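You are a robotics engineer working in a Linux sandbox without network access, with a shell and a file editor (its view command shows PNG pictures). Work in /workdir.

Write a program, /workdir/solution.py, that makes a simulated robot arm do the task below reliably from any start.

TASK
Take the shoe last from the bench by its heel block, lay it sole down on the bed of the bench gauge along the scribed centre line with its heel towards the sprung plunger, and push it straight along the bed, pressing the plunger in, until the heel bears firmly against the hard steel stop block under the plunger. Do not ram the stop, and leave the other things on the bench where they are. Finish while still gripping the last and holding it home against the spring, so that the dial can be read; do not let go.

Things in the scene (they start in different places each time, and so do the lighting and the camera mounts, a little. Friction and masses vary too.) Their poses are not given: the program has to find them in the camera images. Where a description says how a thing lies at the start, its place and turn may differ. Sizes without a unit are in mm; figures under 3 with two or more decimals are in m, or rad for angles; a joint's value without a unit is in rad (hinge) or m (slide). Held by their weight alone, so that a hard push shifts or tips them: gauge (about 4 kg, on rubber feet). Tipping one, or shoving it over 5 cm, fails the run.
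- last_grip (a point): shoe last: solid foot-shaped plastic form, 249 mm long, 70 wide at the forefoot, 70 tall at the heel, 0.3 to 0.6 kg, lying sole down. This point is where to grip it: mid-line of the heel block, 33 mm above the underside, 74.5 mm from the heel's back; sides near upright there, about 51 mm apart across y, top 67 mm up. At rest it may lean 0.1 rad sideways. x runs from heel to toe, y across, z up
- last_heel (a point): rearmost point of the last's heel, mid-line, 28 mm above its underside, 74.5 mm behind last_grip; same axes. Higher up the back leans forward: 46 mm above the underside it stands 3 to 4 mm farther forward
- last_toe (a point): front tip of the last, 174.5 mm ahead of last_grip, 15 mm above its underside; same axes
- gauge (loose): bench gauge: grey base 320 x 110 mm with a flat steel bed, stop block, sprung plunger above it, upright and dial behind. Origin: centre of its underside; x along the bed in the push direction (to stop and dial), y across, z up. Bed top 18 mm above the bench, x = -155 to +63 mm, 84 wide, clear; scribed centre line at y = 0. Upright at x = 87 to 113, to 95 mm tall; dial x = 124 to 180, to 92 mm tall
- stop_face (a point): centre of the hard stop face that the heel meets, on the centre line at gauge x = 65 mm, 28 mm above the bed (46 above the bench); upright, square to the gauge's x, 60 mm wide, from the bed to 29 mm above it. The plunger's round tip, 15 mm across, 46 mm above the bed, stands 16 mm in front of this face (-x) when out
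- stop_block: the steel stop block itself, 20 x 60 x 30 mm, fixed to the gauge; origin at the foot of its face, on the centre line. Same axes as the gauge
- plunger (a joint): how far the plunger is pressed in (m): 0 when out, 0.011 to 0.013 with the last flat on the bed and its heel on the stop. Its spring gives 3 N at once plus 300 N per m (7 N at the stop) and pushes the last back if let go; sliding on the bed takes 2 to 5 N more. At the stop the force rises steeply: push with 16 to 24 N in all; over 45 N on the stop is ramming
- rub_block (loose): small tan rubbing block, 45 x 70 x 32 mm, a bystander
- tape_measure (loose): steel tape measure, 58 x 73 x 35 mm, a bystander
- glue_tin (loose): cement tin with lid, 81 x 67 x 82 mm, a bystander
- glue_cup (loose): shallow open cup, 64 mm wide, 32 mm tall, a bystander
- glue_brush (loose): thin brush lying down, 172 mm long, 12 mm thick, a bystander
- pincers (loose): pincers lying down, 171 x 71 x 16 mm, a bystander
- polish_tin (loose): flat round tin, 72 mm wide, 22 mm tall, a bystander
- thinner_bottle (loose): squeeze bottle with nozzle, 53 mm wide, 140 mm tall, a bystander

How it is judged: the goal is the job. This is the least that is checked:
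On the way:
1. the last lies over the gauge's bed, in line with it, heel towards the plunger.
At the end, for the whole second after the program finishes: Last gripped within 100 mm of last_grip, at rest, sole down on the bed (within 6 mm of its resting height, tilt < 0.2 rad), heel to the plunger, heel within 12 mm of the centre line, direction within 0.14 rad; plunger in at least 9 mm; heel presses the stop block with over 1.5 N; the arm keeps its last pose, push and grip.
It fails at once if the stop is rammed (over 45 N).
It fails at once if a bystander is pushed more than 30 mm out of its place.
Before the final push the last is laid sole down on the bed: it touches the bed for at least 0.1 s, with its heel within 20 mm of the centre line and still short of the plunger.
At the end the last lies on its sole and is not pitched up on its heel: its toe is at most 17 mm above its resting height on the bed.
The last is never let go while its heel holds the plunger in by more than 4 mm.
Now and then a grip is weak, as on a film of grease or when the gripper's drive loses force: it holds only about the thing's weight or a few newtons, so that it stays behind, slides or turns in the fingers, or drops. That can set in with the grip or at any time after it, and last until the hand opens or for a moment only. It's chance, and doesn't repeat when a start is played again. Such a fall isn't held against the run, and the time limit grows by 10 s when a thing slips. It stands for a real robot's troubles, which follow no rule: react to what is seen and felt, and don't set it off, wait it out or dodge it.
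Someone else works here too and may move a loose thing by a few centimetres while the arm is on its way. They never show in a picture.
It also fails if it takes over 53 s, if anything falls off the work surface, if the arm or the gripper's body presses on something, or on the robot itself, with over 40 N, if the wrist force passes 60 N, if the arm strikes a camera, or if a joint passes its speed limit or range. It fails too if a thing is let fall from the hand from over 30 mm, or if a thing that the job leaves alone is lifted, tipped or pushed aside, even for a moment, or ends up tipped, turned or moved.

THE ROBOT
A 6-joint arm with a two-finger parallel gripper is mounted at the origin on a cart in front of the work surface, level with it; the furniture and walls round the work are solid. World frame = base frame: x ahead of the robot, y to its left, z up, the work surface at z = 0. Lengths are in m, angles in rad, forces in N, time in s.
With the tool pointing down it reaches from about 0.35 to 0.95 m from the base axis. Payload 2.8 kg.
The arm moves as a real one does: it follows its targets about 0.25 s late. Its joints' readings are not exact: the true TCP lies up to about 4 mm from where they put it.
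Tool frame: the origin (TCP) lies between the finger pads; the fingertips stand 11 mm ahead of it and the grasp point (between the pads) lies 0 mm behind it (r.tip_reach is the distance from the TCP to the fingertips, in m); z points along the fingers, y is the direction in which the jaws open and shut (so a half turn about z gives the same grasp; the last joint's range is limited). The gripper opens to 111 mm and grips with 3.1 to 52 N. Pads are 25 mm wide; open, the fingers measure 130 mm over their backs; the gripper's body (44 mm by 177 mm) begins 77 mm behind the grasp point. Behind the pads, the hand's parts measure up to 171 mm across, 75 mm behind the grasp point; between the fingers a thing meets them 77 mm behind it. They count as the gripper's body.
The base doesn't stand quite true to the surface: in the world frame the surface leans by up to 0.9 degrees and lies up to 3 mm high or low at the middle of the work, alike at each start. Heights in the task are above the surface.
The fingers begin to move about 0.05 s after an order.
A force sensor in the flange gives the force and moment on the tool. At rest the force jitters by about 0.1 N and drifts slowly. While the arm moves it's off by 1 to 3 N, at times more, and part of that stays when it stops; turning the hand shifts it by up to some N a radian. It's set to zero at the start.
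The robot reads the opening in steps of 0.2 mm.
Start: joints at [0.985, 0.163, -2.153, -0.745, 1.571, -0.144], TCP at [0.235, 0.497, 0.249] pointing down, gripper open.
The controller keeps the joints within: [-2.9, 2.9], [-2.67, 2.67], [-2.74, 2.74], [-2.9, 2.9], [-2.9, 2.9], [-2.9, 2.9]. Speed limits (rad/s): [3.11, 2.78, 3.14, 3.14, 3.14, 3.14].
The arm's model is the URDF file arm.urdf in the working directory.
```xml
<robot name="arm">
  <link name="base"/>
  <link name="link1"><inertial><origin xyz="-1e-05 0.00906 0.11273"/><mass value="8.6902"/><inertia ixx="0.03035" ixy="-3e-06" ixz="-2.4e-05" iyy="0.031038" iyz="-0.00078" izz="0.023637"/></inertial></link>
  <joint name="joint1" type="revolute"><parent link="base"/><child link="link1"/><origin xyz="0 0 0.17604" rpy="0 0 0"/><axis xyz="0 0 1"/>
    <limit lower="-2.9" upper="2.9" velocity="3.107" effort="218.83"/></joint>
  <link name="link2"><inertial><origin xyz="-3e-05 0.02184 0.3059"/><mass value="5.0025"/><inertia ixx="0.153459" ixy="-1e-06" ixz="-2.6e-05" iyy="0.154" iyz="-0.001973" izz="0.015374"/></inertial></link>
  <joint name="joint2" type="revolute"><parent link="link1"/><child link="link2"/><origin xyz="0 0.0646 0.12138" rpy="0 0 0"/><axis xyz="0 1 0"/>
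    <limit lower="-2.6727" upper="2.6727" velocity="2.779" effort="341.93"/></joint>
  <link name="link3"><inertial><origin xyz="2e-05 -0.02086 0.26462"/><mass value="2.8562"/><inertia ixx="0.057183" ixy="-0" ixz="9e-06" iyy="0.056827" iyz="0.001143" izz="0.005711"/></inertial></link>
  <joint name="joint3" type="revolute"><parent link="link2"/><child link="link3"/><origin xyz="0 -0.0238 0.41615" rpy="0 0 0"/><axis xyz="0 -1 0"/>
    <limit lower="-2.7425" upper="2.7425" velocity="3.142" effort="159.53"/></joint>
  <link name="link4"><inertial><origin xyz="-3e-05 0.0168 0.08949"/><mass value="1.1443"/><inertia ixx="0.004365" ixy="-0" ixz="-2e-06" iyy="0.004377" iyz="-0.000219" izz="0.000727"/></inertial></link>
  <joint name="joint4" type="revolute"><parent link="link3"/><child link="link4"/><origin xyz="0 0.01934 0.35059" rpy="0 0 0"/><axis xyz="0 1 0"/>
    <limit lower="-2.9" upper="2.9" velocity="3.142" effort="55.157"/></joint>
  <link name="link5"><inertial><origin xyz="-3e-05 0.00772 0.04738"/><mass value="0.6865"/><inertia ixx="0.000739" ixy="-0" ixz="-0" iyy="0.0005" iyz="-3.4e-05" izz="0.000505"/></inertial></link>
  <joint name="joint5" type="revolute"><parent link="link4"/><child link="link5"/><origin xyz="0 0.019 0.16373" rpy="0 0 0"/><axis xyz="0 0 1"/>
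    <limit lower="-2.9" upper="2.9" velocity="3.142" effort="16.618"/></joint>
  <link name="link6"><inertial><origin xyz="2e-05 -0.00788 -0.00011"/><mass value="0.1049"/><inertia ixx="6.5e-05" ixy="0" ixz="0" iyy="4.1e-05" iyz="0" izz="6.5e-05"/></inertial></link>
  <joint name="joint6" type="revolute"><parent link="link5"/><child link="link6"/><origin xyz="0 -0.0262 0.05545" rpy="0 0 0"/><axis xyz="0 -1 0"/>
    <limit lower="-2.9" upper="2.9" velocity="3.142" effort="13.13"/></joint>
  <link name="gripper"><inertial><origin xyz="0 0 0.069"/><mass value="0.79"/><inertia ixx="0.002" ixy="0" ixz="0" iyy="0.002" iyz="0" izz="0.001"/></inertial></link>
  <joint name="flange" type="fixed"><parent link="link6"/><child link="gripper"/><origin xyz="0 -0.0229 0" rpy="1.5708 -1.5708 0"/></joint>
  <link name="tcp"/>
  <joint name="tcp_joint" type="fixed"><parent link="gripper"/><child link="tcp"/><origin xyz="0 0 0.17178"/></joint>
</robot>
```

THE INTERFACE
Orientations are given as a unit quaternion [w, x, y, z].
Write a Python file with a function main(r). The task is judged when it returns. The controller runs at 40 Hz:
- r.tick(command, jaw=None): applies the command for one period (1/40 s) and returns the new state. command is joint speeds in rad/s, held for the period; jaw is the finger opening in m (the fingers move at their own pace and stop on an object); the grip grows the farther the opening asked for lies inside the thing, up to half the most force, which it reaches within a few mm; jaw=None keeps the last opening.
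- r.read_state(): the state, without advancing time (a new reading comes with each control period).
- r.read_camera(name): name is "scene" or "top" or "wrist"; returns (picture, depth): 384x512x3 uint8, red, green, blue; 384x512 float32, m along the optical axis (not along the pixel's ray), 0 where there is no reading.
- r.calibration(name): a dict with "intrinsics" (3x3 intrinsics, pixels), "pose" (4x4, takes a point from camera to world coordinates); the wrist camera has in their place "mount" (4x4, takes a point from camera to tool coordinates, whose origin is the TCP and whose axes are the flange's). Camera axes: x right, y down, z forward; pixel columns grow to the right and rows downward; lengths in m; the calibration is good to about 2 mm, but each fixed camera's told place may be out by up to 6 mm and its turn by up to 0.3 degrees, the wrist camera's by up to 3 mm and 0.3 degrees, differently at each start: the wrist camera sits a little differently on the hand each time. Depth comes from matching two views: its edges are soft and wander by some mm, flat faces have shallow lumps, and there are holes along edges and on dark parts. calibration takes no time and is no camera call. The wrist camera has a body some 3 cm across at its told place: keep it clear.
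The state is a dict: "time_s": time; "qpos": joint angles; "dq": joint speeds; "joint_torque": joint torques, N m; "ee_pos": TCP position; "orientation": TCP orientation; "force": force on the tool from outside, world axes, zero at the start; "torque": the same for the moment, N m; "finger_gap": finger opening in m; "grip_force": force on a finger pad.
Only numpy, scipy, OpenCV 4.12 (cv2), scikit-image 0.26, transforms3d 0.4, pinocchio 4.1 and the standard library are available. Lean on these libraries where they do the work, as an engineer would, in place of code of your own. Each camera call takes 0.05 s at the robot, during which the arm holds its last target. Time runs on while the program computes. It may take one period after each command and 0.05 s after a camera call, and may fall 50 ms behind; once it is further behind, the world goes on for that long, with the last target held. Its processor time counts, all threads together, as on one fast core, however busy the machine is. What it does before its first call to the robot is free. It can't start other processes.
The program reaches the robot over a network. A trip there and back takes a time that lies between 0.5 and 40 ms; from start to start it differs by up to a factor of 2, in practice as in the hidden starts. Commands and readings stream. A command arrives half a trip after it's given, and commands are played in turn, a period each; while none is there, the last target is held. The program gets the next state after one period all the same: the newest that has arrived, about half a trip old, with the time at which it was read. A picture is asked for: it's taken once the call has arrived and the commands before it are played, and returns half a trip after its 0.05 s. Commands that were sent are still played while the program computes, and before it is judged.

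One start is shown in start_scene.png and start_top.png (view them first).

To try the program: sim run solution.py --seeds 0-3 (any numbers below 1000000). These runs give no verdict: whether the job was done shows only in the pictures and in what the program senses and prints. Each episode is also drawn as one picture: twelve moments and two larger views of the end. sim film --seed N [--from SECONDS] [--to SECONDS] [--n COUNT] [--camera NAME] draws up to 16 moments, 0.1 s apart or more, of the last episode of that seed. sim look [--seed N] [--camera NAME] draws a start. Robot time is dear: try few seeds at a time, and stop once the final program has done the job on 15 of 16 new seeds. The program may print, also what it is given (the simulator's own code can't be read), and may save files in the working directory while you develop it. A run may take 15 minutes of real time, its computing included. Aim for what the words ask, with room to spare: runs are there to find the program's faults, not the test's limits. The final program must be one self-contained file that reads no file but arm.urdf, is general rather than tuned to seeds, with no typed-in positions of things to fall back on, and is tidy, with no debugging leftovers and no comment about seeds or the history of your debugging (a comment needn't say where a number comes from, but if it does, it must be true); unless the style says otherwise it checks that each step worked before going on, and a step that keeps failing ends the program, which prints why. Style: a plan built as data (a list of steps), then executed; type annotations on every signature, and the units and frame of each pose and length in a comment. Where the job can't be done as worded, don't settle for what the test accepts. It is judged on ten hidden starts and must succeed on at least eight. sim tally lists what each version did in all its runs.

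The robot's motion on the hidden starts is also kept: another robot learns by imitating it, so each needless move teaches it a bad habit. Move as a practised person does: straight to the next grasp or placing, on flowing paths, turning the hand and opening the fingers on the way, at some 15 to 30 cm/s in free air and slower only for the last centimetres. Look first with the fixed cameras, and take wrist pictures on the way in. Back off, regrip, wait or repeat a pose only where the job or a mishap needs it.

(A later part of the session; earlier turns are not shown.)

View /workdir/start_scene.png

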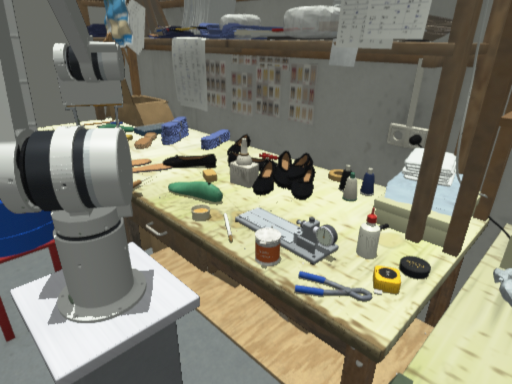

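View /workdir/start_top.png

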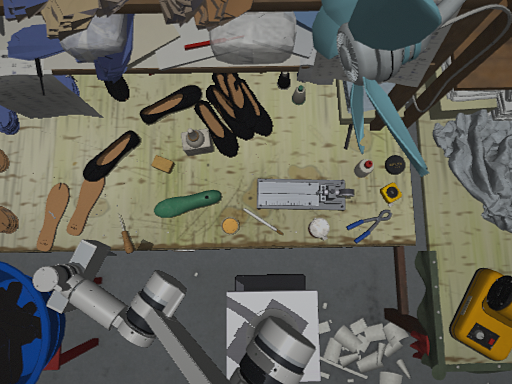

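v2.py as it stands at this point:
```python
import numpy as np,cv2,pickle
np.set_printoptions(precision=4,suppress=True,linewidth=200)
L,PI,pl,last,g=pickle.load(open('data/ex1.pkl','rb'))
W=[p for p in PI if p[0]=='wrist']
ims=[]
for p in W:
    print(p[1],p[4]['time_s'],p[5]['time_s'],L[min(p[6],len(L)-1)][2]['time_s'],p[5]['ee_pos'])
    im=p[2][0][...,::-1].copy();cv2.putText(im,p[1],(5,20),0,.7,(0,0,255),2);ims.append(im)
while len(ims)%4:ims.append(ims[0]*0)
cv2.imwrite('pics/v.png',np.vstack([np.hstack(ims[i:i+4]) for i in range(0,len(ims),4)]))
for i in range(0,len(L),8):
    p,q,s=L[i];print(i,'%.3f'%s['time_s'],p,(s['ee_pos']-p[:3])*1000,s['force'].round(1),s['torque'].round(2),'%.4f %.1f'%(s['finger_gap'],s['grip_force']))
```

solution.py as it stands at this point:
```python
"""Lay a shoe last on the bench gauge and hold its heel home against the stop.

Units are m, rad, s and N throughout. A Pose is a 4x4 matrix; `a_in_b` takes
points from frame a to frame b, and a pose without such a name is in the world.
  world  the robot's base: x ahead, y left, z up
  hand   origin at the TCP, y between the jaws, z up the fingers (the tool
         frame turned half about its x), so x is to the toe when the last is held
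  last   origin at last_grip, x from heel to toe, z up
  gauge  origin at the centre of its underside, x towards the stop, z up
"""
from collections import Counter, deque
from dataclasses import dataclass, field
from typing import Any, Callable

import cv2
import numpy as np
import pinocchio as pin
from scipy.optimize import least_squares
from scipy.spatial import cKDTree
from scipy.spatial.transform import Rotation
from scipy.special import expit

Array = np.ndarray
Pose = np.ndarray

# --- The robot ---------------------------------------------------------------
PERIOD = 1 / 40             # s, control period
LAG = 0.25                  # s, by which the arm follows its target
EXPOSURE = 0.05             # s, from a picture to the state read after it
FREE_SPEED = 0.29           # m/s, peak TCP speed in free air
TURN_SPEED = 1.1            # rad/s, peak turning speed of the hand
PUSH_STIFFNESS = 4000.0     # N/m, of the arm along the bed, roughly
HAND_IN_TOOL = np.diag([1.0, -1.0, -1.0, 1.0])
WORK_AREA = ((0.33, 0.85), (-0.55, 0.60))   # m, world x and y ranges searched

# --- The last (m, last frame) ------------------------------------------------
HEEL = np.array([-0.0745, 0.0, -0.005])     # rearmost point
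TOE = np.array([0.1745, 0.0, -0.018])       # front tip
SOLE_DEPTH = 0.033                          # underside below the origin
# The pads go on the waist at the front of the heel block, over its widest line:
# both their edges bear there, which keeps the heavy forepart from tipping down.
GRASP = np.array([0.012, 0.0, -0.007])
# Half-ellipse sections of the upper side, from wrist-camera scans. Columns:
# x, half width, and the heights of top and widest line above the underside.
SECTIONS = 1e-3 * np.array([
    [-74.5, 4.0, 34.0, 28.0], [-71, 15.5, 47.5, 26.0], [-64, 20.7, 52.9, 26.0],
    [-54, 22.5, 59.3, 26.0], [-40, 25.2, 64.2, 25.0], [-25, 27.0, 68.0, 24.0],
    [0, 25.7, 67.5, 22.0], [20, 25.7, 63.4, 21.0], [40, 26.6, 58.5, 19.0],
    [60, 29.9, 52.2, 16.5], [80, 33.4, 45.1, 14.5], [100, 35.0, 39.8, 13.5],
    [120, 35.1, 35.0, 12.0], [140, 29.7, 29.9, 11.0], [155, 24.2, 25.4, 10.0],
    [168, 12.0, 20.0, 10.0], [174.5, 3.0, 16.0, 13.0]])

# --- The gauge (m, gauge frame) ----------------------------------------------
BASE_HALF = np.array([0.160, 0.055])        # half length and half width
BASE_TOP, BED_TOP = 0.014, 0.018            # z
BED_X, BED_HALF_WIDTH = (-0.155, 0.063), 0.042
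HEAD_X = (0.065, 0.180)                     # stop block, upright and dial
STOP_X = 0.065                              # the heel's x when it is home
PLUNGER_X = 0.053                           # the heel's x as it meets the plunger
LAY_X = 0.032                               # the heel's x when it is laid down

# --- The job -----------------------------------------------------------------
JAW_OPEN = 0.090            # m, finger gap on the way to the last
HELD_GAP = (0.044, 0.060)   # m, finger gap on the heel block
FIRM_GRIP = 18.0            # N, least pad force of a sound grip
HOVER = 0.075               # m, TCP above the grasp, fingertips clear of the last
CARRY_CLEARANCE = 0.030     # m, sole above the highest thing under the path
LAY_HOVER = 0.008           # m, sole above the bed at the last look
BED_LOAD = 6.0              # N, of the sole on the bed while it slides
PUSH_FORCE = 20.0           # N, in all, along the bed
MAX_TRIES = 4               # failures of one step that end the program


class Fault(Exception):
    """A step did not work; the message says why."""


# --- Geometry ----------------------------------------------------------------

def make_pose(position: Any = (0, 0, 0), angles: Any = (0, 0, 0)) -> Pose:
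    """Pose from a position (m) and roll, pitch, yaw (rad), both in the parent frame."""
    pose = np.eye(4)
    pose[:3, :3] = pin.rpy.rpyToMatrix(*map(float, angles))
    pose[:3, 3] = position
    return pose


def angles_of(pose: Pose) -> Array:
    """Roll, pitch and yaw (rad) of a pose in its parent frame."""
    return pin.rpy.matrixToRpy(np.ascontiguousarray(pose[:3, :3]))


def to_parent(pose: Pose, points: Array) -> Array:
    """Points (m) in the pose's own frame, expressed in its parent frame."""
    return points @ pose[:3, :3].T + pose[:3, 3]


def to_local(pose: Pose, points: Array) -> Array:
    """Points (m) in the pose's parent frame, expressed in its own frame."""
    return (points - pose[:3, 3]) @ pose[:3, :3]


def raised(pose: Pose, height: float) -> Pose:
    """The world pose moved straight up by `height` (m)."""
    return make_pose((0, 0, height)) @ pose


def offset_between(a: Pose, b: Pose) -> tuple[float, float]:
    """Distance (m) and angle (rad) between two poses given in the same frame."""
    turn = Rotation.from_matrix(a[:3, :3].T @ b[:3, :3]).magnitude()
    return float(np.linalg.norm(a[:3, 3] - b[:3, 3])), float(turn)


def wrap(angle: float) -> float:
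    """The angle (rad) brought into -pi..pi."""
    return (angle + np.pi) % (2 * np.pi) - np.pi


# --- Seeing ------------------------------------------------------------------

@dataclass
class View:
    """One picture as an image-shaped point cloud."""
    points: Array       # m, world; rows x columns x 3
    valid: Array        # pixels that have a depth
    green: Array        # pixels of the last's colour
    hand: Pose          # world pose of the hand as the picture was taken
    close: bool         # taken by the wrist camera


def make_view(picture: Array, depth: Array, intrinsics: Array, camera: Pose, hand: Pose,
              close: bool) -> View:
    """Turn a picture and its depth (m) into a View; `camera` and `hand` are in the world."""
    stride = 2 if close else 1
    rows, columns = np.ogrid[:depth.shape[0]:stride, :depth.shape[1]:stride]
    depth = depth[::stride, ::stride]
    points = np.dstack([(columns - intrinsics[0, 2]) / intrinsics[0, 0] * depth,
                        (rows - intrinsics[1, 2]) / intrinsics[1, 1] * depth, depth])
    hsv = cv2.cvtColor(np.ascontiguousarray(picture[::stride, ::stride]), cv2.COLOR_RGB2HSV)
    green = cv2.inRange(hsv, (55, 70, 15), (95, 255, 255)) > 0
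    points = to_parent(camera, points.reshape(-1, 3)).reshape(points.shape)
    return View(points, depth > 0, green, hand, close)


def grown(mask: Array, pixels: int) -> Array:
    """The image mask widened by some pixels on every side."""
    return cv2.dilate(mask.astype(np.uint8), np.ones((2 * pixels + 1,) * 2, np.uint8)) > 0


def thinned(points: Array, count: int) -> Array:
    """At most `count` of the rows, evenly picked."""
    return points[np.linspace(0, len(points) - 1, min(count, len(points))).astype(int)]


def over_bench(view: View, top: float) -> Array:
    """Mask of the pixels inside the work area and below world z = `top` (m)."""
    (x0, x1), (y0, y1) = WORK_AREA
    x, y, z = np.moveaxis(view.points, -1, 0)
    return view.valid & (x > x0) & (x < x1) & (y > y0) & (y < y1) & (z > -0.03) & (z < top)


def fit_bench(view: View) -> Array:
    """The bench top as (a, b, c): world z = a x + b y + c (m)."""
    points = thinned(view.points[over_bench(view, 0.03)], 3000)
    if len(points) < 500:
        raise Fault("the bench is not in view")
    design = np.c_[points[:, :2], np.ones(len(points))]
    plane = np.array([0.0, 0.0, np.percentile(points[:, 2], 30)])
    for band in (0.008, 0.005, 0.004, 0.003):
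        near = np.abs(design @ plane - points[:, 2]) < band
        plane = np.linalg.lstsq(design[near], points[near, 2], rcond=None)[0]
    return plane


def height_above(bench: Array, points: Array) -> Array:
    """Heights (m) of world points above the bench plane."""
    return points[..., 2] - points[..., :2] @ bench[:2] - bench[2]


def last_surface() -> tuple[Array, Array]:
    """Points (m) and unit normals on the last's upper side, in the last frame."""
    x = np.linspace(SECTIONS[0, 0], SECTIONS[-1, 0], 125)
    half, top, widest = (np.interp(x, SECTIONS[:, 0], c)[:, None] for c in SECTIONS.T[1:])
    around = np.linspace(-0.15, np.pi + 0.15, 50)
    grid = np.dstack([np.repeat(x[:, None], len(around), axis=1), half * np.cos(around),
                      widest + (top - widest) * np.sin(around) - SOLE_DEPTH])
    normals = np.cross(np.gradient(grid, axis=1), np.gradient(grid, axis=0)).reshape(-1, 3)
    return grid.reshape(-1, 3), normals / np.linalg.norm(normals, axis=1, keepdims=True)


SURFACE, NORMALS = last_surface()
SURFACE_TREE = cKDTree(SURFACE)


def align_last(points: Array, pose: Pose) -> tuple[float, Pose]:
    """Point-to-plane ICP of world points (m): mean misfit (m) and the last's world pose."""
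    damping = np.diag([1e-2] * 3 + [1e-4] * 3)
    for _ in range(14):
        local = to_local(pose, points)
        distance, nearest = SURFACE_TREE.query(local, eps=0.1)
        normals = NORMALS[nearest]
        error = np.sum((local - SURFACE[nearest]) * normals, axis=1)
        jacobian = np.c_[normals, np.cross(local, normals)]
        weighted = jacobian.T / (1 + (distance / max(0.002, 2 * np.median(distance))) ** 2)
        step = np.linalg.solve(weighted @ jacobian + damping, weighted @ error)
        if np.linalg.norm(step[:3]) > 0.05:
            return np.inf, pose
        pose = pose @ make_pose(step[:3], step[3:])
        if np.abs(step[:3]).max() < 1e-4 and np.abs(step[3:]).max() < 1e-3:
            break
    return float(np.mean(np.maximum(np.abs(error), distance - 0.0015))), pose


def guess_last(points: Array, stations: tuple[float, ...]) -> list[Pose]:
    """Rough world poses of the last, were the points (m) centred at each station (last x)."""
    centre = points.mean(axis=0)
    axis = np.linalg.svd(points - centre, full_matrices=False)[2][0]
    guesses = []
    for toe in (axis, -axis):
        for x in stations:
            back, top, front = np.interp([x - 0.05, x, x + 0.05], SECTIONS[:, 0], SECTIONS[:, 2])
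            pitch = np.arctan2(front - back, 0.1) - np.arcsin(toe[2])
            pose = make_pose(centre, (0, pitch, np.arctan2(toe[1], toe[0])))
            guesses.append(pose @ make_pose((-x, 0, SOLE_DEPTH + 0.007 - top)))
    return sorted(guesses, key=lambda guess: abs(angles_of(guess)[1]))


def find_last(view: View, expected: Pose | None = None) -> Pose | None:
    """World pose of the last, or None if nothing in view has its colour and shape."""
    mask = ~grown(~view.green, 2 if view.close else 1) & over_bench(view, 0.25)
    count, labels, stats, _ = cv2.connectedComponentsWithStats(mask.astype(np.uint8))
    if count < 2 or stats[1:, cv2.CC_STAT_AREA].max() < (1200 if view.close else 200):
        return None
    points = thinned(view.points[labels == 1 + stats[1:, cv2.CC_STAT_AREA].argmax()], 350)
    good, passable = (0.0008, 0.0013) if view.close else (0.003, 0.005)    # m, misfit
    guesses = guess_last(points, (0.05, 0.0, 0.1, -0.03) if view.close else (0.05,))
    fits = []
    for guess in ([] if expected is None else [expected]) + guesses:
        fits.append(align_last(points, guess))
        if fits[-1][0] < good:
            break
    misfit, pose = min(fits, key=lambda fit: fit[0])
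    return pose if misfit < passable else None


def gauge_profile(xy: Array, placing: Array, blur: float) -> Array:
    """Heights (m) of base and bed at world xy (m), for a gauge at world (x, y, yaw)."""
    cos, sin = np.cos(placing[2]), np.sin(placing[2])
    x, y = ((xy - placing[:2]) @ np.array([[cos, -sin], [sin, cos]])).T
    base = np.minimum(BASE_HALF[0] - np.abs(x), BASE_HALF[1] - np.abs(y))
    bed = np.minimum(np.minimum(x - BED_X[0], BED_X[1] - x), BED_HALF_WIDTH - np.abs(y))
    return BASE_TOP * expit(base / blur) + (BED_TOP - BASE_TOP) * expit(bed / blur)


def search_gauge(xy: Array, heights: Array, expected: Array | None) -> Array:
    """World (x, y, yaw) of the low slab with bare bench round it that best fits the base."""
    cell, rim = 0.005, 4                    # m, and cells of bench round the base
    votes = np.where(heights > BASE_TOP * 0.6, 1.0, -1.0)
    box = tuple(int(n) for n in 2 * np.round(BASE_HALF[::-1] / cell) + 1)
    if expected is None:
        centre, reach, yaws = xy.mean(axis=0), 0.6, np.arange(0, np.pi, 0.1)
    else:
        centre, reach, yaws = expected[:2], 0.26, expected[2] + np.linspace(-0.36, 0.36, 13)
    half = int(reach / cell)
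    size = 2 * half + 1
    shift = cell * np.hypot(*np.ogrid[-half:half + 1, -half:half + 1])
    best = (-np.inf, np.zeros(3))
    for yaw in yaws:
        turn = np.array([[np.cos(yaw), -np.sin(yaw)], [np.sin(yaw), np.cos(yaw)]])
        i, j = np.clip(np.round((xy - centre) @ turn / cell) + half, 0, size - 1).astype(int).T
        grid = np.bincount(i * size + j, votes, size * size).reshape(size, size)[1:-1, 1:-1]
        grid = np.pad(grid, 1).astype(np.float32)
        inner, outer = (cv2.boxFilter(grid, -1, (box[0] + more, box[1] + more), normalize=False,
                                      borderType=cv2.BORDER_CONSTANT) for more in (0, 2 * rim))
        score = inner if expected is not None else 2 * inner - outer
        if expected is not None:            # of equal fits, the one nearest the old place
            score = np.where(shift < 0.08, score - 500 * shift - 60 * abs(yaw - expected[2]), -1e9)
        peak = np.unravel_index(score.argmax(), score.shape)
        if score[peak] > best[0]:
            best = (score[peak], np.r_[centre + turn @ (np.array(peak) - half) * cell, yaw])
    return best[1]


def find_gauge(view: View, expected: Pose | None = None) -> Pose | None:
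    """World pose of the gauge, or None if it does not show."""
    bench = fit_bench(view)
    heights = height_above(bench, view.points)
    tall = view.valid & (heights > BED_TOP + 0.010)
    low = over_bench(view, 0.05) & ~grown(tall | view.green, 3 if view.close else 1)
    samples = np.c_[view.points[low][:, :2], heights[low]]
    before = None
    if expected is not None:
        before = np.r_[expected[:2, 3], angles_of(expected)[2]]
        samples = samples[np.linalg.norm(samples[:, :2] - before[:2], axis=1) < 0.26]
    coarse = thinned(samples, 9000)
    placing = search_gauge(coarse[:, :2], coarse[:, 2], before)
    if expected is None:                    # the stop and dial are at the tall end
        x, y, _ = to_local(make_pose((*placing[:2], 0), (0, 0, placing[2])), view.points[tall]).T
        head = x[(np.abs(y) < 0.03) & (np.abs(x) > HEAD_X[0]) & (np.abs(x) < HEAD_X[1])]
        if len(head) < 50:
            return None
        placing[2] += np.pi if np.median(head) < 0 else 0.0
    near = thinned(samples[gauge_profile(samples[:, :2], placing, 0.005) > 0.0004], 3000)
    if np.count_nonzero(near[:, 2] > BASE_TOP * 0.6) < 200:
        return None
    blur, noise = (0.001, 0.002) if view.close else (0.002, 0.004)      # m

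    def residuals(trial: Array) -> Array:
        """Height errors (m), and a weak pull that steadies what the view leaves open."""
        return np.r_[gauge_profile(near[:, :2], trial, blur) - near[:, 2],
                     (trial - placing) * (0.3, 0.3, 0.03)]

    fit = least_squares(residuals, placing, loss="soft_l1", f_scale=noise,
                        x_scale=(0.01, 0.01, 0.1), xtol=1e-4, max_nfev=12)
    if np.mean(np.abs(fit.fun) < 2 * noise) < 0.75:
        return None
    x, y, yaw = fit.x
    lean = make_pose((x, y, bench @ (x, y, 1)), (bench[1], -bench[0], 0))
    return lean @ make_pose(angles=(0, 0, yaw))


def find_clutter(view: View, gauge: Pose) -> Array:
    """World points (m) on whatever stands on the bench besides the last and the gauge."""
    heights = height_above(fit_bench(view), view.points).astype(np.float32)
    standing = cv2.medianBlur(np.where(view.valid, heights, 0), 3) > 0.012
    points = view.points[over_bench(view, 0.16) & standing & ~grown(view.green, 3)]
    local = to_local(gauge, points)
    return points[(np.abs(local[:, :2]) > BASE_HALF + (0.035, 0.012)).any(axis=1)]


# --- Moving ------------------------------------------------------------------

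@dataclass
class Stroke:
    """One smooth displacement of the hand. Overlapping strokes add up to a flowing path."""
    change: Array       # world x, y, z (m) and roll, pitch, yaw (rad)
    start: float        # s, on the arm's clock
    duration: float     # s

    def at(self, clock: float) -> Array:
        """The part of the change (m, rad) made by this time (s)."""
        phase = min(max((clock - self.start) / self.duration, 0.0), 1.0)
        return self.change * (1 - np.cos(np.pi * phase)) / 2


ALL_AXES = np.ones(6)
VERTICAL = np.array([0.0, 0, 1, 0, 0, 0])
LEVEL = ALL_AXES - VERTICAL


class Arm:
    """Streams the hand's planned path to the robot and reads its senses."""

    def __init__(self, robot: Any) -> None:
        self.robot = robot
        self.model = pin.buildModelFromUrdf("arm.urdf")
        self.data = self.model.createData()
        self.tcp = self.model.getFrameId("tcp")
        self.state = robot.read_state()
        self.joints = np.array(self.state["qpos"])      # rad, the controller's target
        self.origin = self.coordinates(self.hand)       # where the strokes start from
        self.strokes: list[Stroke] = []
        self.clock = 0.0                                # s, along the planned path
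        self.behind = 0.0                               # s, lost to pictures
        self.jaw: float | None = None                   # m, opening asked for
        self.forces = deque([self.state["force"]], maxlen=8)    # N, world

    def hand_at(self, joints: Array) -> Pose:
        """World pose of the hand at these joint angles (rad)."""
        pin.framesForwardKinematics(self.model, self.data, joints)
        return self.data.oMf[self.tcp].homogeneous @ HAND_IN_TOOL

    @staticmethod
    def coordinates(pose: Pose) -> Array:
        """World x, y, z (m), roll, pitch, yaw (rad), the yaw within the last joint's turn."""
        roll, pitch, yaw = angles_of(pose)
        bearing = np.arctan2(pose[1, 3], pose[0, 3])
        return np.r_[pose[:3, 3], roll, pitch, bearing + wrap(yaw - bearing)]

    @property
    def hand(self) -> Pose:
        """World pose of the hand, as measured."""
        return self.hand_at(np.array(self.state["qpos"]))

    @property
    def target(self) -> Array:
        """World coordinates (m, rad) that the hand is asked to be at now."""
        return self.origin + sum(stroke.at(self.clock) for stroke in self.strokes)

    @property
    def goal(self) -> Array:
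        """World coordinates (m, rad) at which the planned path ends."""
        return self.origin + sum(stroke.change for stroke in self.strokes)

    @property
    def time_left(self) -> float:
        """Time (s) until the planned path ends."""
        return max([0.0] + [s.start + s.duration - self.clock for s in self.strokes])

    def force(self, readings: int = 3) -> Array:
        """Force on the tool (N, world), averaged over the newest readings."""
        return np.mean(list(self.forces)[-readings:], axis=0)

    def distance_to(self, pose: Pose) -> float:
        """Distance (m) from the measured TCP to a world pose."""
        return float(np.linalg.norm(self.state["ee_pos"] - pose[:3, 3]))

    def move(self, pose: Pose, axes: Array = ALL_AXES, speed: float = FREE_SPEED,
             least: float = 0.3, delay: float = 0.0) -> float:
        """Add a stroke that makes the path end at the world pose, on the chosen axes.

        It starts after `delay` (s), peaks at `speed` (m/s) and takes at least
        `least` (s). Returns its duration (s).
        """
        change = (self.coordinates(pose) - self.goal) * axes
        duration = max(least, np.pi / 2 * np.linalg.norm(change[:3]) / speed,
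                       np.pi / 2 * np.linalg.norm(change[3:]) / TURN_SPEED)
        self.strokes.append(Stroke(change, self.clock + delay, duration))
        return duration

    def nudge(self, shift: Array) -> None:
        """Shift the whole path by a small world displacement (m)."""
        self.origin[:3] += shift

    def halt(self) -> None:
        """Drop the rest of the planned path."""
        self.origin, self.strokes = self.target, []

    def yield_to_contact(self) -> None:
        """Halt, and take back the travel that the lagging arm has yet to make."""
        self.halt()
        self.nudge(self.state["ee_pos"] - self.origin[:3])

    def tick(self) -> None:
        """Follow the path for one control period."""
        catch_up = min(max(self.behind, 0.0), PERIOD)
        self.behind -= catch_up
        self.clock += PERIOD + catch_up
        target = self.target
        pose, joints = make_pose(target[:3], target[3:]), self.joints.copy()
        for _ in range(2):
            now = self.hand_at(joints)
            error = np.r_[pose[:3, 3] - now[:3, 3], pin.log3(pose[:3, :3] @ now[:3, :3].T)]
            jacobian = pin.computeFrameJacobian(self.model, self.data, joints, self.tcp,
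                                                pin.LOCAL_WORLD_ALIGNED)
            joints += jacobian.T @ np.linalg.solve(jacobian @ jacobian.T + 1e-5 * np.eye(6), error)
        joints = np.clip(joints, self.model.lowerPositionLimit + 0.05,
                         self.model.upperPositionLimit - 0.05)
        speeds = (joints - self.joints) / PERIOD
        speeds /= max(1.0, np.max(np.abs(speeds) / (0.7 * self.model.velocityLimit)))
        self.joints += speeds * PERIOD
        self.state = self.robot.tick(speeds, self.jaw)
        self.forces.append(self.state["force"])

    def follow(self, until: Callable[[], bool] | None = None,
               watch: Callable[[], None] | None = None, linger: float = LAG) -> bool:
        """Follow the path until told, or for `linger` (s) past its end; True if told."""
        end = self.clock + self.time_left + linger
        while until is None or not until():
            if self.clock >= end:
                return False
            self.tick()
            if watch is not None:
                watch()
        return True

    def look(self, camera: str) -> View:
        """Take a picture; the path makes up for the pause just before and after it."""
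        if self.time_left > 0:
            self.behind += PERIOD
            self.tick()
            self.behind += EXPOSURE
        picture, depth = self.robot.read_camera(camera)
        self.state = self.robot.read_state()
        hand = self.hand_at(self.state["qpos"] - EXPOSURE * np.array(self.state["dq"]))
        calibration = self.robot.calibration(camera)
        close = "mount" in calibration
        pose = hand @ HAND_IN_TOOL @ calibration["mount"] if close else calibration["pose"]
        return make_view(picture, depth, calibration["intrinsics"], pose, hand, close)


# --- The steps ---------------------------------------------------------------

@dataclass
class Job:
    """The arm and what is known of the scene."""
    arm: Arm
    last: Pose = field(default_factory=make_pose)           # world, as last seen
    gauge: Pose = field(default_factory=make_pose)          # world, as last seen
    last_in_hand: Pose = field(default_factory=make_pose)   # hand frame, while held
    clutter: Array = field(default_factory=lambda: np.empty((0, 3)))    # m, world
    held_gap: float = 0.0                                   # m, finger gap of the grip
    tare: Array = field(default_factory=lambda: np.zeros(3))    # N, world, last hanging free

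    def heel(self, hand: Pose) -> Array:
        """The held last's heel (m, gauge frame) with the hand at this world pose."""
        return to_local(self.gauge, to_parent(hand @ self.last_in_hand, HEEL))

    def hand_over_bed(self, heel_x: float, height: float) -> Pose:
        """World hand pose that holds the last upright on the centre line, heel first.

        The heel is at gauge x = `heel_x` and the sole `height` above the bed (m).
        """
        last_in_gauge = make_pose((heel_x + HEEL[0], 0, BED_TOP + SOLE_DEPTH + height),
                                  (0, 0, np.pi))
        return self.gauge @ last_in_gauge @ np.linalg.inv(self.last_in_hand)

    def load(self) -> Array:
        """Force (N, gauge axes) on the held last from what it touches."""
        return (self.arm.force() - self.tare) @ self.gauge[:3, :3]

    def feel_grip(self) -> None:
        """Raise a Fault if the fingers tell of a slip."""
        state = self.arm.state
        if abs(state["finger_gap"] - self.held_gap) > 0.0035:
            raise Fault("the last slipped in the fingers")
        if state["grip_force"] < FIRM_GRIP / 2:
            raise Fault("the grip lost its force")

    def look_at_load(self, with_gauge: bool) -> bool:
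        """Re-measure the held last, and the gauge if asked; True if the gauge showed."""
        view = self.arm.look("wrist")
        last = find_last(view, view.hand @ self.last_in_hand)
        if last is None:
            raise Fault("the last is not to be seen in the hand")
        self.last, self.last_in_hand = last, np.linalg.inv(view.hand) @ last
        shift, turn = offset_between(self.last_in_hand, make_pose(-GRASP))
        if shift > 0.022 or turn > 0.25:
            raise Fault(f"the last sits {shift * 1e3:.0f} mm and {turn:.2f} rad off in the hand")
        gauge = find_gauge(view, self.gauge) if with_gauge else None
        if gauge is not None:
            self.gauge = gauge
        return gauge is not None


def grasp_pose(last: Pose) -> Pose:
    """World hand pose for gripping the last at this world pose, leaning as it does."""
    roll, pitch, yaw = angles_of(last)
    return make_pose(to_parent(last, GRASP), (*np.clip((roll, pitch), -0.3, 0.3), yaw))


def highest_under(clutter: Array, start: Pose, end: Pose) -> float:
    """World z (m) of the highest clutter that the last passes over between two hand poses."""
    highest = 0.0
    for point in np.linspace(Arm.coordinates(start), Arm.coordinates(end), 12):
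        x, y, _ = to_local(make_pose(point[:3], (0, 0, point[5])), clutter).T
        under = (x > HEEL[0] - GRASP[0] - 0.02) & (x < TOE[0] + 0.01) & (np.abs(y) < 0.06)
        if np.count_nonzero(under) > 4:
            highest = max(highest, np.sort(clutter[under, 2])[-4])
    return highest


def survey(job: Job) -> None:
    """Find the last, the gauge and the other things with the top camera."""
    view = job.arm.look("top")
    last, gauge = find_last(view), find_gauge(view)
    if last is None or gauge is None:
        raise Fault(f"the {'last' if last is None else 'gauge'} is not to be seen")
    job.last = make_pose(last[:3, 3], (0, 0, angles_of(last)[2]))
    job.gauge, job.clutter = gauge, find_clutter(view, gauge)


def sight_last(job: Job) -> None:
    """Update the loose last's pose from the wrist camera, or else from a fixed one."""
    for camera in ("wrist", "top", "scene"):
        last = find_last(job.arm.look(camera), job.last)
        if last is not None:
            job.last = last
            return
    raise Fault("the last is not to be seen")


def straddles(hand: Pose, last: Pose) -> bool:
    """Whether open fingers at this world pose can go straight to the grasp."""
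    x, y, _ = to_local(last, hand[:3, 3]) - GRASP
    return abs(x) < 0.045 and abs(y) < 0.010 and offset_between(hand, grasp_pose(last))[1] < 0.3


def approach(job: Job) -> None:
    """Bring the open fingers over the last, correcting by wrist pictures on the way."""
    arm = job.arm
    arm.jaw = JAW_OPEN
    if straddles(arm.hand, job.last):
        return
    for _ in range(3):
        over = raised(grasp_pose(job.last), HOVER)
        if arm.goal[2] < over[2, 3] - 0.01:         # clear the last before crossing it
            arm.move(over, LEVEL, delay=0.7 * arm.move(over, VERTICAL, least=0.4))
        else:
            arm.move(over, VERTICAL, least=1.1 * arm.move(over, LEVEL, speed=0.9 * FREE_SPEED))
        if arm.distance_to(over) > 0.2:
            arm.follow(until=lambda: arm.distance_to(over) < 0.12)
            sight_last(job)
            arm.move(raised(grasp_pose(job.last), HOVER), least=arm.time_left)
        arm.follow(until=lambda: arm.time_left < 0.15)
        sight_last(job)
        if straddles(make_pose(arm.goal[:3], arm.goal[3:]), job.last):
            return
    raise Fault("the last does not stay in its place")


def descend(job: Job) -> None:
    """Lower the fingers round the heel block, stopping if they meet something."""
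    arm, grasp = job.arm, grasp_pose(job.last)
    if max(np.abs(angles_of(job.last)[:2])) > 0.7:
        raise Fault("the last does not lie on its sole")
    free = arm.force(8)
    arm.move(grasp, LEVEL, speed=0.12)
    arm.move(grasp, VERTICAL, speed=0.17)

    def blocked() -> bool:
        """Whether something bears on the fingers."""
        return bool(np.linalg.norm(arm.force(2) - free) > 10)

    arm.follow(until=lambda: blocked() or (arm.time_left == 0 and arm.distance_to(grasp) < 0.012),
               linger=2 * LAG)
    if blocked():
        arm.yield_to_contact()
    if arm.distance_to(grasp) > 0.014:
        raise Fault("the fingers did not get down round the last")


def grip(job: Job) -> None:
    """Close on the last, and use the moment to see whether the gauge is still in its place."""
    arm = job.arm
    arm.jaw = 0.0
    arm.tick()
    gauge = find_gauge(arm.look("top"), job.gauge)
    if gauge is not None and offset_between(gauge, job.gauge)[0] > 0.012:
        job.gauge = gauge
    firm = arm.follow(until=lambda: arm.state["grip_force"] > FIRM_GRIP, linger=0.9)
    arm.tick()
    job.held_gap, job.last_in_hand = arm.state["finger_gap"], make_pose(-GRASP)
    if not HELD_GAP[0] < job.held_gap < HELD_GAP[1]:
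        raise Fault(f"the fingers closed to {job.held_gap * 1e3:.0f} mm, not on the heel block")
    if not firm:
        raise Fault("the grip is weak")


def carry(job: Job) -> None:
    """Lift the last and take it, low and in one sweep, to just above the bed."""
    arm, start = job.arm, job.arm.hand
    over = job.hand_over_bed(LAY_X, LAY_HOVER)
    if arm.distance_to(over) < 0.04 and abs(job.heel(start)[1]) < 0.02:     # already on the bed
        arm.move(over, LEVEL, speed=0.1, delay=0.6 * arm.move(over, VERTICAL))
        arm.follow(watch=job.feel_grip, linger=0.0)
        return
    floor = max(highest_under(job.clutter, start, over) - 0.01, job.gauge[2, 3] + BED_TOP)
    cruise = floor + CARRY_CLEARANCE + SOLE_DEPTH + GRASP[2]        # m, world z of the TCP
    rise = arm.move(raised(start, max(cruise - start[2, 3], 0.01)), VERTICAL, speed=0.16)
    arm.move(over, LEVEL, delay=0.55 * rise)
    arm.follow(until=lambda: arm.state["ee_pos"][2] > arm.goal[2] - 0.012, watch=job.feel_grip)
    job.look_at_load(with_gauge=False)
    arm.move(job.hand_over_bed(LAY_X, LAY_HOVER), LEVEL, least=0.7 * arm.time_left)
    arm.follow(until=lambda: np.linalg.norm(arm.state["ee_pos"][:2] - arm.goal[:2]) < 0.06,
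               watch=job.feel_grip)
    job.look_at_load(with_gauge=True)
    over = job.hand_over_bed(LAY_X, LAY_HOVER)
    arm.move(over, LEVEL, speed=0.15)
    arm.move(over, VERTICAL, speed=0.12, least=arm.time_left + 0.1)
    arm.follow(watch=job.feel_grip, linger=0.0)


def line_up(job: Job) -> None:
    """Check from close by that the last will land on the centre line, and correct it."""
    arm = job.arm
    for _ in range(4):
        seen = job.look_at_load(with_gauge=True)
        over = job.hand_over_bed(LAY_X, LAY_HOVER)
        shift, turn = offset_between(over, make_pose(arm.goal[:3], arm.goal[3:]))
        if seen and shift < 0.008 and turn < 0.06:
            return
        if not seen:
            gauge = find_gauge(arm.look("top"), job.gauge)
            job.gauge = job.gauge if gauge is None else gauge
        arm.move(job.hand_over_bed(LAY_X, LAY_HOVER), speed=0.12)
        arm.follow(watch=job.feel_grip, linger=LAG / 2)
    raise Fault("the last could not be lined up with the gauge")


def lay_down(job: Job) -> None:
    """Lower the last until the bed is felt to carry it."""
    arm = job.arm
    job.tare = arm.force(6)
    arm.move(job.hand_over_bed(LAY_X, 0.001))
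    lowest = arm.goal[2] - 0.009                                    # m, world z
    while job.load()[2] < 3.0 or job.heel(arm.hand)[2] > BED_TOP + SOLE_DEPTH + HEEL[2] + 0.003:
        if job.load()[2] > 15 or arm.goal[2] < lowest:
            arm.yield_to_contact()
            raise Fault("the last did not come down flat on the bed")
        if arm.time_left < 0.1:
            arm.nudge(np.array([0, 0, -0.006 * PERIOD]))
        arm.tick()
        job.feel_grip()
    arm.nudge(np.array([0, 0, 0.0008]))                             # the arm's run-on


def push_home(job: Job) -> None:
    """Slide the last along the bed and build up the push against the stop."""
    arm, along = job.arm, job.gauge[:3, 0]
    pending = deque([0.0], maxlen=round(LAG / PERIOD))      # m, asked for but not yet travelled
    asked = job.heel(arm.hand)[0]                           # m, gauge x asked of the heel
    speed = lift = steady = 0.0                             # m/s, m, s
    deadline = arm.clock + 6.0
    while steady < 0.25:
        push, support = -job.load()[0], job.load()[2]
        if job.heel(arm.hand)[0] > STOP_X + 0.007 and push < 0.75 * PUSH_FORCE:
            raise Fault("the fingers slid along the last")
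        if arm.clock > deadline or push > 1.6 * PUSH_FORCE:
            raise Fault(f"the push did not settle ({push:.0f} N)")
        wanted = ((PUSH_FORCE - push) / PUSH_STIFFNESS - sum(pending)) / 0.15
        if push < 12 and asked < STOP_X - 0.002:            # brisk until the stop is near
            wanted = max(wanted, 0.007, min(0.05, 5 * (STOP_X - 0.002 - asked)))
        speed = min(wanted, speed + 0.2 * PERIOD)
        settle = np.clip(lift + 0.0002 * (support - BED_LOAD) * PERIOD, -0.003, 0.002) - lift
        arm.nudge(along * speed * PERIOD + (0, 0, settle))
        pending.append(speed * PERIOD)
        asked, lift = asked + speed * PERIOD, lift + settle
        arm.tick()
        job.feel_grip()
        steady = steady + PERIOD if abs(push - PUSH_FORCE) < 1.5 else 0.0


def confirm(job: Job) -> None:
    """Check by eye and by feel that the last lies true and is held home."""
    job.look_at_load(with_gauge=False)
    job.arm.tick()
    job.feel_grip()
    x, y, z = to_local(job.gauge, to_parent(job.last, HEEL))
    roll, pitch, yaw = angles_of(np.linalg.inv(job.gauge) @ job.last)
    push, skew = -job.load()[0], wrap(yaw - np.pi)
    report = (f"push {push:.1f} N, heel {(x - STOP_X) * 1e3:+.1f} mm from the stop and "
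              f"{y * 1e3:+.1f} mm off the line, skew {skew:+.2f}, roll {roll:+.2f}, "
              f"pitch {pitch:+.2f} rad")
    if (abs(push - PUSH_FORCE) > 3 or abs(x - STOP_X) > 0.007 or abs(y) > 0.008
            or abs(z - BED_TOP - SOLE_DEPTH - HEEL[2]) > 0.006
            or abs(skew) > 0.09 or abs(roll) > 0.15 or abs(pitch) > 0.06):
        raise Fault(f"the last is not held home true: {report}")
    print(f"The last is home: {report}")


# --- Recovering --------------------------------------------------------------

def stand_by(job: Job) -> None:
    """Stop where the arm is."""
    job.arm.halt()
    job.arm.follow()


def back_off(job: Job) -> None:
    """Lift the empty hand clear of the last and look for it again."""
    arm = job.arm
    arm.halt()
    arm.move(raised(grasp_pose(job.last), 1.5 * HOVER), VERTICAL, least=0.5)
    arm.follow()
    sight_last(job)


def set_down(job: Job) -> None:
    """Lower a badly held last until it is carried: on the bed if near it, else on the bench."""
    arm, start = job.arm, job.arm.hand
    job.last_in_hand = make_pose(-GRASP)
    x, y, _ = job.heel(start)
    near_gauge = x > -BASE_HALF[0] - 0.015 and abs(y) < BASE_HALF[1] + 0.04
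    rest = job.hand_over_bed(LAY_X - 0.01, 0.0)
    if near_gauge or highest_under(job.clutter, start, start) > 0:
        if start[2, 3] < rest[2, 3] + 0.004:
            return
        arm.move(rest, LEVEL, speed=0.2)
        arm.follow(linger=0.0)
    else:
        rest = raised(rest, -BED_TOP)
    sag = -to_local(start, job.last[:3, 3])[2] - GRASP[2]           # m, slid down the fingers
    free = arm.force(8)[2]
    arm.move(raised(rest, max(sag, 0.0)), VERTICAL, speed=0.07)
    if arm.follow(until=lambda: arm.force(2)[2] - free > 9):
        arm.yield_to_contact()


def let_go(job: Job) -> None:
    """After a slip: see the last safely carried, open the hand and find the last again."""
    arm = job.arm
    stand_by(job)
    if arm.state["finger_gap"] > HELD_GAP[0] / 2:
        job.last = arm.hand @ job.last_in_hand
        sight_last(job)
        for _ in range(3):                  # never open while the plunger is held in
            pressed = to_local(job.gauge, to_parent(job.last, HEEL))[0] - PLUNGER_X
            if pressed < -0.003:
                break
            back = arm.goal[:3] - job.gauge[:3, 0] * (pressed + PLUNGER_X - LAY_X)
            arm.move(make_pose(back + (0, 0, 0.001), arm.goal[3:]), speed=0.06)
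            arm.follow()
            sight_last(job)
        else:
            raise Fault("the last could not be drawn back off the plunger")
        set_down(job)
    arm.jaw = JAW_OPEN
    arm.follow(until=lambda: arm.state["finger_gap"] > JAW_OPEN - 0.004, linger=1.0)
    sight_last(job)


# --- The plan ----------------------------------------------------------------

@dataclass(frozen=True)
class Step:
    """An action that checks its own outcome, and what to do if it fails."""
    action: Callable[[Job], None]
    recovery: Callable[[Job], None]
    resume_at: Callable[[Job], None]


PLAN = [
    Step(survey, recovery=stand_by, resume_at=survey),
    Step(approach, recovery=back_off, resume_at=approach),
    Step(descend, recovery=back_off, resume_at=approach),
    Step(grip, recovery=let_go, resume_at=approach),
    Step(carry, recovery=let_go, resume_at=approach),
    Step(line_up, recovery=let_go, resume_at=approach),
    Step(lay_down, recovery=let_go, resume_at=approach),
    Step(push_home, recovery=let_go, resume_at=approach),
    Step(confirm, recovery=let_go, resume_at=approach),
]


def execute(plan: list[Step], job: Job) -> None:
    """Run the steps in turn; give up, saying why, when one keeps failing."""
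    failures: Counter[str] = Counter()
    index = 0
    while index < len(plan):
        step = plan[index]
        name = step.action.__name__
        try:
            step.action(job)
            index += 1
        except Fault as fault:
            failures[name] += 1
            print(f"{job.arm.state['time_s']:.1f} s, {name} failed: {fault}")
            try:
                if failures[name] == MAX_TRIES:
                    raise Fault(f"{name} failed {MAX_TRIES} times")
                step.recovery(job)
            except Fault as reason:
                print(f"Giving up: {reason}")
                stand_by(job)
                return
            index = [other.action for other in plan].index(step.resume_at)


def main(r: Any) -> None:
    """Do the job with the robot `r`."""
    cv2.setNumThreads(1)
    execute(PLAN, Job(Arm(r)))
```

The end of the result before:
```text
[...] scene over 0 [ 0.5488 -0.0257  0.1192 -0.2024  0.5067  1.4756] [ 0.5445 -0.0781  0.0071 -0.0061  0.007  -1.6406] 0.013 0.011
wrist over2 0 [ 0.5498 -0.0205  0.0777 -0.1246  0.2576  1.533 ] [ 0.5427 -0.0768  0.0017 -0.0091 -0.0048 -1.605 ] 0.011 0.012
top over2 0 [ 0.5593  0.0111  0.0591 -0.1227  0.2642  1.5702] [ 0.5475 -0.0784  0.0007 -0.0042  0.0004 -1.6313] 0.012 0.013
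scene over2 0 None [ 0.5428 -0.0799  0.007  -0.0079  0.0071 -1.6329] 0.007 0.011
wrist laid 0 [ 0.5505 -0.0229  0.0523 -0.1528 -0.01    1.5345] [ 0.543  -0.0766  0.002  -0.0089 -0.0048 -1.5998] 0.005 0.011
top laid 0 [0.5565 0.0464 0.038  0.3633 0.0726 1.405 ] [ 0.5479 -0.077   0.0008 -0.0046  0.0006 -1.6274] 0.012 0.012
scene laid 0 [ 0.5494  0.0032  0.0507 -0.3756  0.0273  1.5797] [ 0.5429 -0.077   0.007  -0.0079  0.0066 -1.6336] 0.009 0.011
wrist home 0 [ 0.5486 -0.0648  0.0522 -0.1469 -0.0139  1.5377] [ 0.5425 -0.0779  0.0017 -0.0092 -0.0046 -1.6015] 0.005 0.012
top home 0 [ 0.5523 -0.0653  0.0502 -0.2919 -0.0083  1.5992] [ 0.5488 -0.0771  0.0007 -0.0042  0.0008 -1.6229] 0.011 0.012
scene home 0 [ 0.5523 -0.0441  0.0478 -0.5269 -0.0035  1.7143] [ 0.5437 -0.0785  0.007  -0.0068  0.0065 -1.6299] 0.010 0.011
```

```bash
cd /workdir; python - <<'E'
s=open('solution.py').read()
s=s.replace("""        x, y, _ = to_local(make_pose((*placing[:2], 0), (0, 0, placing[2])), view.points[tall]).T
""","""        frame = make_pose((*placing[:2], 0), (0, 0, placing[2]))
        x, y, _ = to_local(frame, view.points[tall & (heights < 0.11)]).T
""")
s=s.replace("""    return pose if misfit < passable else None
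""","""    seen = np.ptp(to_local(pose, points)[:, 0])     # m; from afar only a whole last will do
    return pose if misfit < passable and seen > (0.06 if view.close else 0.19) else None
""")
open('solution.py','w').write(s)
E
cat > harness.txt <<'E'

# ---- dev harness
import pickle, time as _t
_main=main; _LOG=[]; _EV=[]; _PICS=[]
INJECT=None
class _P:
    def __init__(s,r): s.r=r; s.step=''; s.weak=False; s.done=False; s.t0=0; s.jaw=None
    def __getattr__(s,n): return getattr(s.r,n)
    def tick(s,c,jaw=None):
        if INJECT: jaw=INJECT(s,jaw)
        st=s.r.tick(c,jaw); _LOG.append((s.step,np.array(c),jaw,st,s.job.arm.target)); return st
    def read_camera(s,n):
        x=s.r.read_camera(n); _PICS.append((s.step,n,x,s.r.calibration(n),s.r.read_state())); return x
def _v(T): return 'None' if T is None else '%.1f %.1f %.1f | %.3f %.3f %.3f'%(*(T[:3,3]*1e3),*angles_of(T))
def main(r):
    global find_last,find_gauge
    cv2.setNumThreads(1)
    p=_P(r); fl,fg=find_last,find_gauge
    def find_last(v,e=None):
        T=fl(v,e); print('   %.2f %s last'%(r.read_state()['time_s'],p.step),_v(T),'  inhand',_v(None if T is None else np.linalg.inv(v.hand)@T)); return T
    def find_gauge(v,e=None):
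        T=fg(v,e); print('   %.2f %s GAUGE'%(r.read_state()['time_s'],p.step),_v(T)); return T
    W={}
    def w(f):
        if f not in W:
            def g(job):
                p.step=f.__name__; p.t0=r.read_state()['time_s']; return f(job)
            g.__name__=f.__name__; W[f]=g
        return W[f]
    p.job=Job(Arm(p))
    try: execute([Step(w(s.action),w(s.recovery),w(s.resume_at)) for s in PLAN],p.job)
    finally:
        n='/workdir/data/run_%.3f.pkl'%_t.time(); print(n); pickle.dump((_LOG,_PICS,p.job.gauge),open(n,'wb'))
E
cat > show.py <<'E'
import sys,pickle,numpy as np,cv2
np.set_printoptions(precision=1,suppress=True,linewidth=200)
L,P,G=pickle.load(open(sys.argv[1],'rb'));k=int(sys.argv[2]) if len(sys.argv)>2 else 4
t0,t1=(float(sys.argv[3]),float(sys.argv[4])) if len(sys.argv)>3 else (0,99)
for i in range(1,len(L),k):
    st,c,j,s,tg=L[i];p=L[i-1][3]
    if t0<=s['time_s']<=t1:print('%.2f %-9s'%(s['time_s'],st),(s['ee_pos']-G[:3,3])@G[:3,:3]*1e3,'lag',(tg[:3]-s['ee_pos'])@G[:3,:3]*1e3,'v %.0f'%(1e3*np.linalg.norm(s['ee_pos']-p['ee_pos'])/max(1e-3,s['time_s']-p['time_s'])),'F',s['force']@G[:3,:3],'gap %.1f %.0f'%(s['finger_gap']*1e3,s['grip_force']))
ims=[]
for st,n,x,c,s in P:
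    im=x[0][...,::-1].copy();cv2.putText(im,'%s %.2f'%(st,s['time_s']),(5,20),0,.7,(0,0,255),2);ims.append(cv2.resize(im,None,fx=.7,fy=.7))
while len(ims)%5:ims.append(ims[0]*0)
M=np.vstack([np.hstack(ims[i:i+5]) for i in range(0,len(ims),5)])
T=np.array([l[3]['time_s'] for l in L]);X=np.array([l[3]['ee_pos'] for l in L]);V=np.linalg.norm(np.diff(X,axis=0),axis=1)/np.maximum(np.diff(T),1e-3)
g=np.full((320,M.shape[1],3),255,np.uint8);sx=M.shape[1]/T[-1]
for y in(.1,.2,.3):g[310-int(y*800)]=200
for t in range(int(T[-1])+1):g[:,min(int(t*sx),M.shape[1]-1)]=200
for y,c in((np.r_[0,V],(255,0,0)),(X[:,2],(0,150,0)),(np.array([np.linalg.norm(l[3]['force'])/100 for l in L]),(0,0,255))):cv2.polylines(g,[np.c_[T*sx,310-y*800].astype(np.int32)],False,c,1)
cv2.imwrite('pics/v.png',np.vstack([M,g]))
E
cat solution.py harness.txt > dev.py; sim run dev.py --seeds 0-2
```

```text
seed 0: ran (10.99 s, 0.05 s of it while the program computed)
  peaks (forces smoothed over 0.04 s; joint_speed as a share of its limit): {'wrist_N': 27.48, 'joint_speed': 0.35}
  printed:
       0.06 survey last 491.7 310.4 32.2 | -0.213 0.005 1.913   inhand -58.4 -311.9 -216.7 | -0.214 0.004 0.784
       0.11 survey GAUGE 547.2 -77.6 0.9 | -0.004 0.001 -1.633
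       1.60 approach last 487.7 304.4 34.6 | -0.095 0.001 1.853   inhand -77.1 -68.9 -121.6 | -0.098 -0.000 0.166
       2.09 approach last 489.4 304.9 35.5 | -0.102 0.002 1.857   inhand -24.2 1.3 -80.3 | -0.061 0.005 -0.009
       2.93 grip GAUGE 547.7 -76.4 1.1 | -0.005 0.001 -1.625
       3.98 carry last 495.4 304.0 75.3 | -0.087 0.017 1.860   inhand -10.9 -0.5 5.1 | 0.027 0.015 0.009
       5.29 carry last 537.7 10.9 76.7 | 0.010 0.005 1.549   inhand -10.6 -0.3 5.1 | 0.039 0.019 0.004
       5.29 carry GAUGE 544.0 -78.4 2.2 | -0.009 -0.005 -1.599
       5.71 line_up last 548.7 -32.9 76.3 | -0.028 0.001 1.542   inhand -10.5 -0.7 4.9 | 0.005 0.014 0.017
       5.71 line_up GAUGE 543.3 -77.1 2.6 | -0.007 -0.005 -1.601
       9.65 confirm last 545.5 -64.3 52.9 | 0.024 -0.005 1.540   inhand -10.9 -0.4 5.1 | 0.027 0.010 0.008
    The last is home: push 20.2 N, heel -3.1 mm from the stop and +1.3 mm off the line, skew -0.00, roll +0.02, pitch -0.01 rad
    /workdir/data/run_1799225545.590.pkl
seed 1: ran (9.34 s, 0.05 s of it while the program computed)
  peaks (forces smoothed over 0.04 s; joint_speed as a share of its limit): {'wrist_N': 31.37, 'joint_speed': 0.3}
  printed:
       0.07 survey last 436.3 273.9 31.8 | -0.067 0.011 1.422   inhand -115.0 -277.4 -217.1 | -0.067 0.009 0.293
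       0.07 survey GAUGE 587.1 -46.1 -2.8 | -0.004 0.004 -1.241
       1.57 approach last 436.6 261.0 36.2 | -0.115 0.000 1.473   inhand -72.9 -73.8 -122.2 | -0.111 0.004 0.134
       2.02 approach last 436.9 262.0 35.6 | -0.122 0.004 1.475   inhand -28.4 -4.9 -82.0 | -0.081 0.008 0.049
       2.90 grip GAUGE 588.2 -48.0 -2.8 | -0.004 0.005 -1.251
       3.91 carry last 441.2 260.6 71.9 | -0.129 0.010 1.488   inhand -12.4 2.4 5.3 | 0.004 0.010 -0.002
       5.04 carry last 552.6 34.6 73.5 | -0.014 0.003 1.848   inhand -10.9 2.2 5.1 | -0.000 0.012 0.002
       5.04 carry GAUGE 591.7 -59.8 2.5 | -0.007 -0.003 -1.233
       5.47 line_up last 577.0 -10.5 74.6 | -0.005 0.006 1.903   inhand -10.4 2.4 5.0 | 0.001 0.012 -0.001
       5.47 line_up GAUGE 591.1 -58.0 2.7 | -0.006 -0.003 -1.232
       7.99 confirm last 588.0 -43.5 52.7 | 0.008 0.000 1.909   inhand -10.4 2.5 5.1 | 0.009 0.013 -0.004
    The last is home: push 21.3 N, heel -5.1 mm from the stop and +1.5 mm off the line, skew -0.00, roll +0.00, pitch -0.00 rad
    /workdir/data/run_1799225542.129.pkl
seed 2: ran (11.32 s, 0.05 s of it while the program computed)
  peaks (forces smoothed over 0.04 s; joint_speed as a share of its limit): {'wrist_N': 25.56, 'joint_speed': 0.29}; upsets: ['shoe_last was moved 19 mm at 1.3 s']
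  printed:
       0.06 survey last 445.9 301.2 35.8 | -0.151 -0.005 1.072   inhand -86.3 -274.4 -213.1 | -0.152 -0.007 -0.057
       0.11 survey GAUGE 575.7 -165.1 3.8 | -0.004 0.003 -1.575
       1.50 approach last 453.7 286.3 36.2 | -0.101 0.001 1.037   inhand -42.4 -97.0 -125.1 | -0.100 0.002 -0.051
       1.94 approach last 454.3 286.9 35.3 | -0.133 0.003 1.047   inhand -20.4 -16.7 -83.4 | -0.101 0.005 -0.013
       2.78 grip GAUGE 575.2 -166.3 3.5 | -0.004 0.004 -1.565
       4.25 carry last 461.2 278.6 124.3 | -0.089 0.012 1.083   inhand -11.6 -0.3 5.0 | 0.049 0.017 0.011
       5.79 carry last 563.9 -73.2 134.1 | -0.022 0.007 1.515   inhand -11.7 -0.3 5.0 | 0.046 0.020 0.011
       5.79 carry GAUGE 573.5 -168.7 1.9 | -0.003 -0.004 -1.567
       6.73 line_up last 573.0 -125.7 70.1 | 0.010 0.004 1.574   inhand -12.0 -0.3 5.2 | 0.050 0.021 0.010
       6.73 line_up GAUGE 572.4 -166.8 1.1 | -0.003 -0.004 -1.577
       9.97 confirm last 574.3 -152.9 51.9 | -0.014 -0.004 1.575   inhand -10.6 -0.5 4.9 | 0.038 0.020 0.017
    The last is home: push 20.2 N, heel -4.3 mm from the stop and +2.5 mm off the line, skew +0.01, roll -0.02, pitch -0.01 rad
    /workdir/data/run_1799225548.377.pkl
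seed 0 drawn, picture: /workdir/pics/film_13_0.png
seed 1 drawn, picture: /workdir/pics/film_13_1.png
seed 2 drawn, picture: /workdir/pics/film_13_2.png
3 run
```

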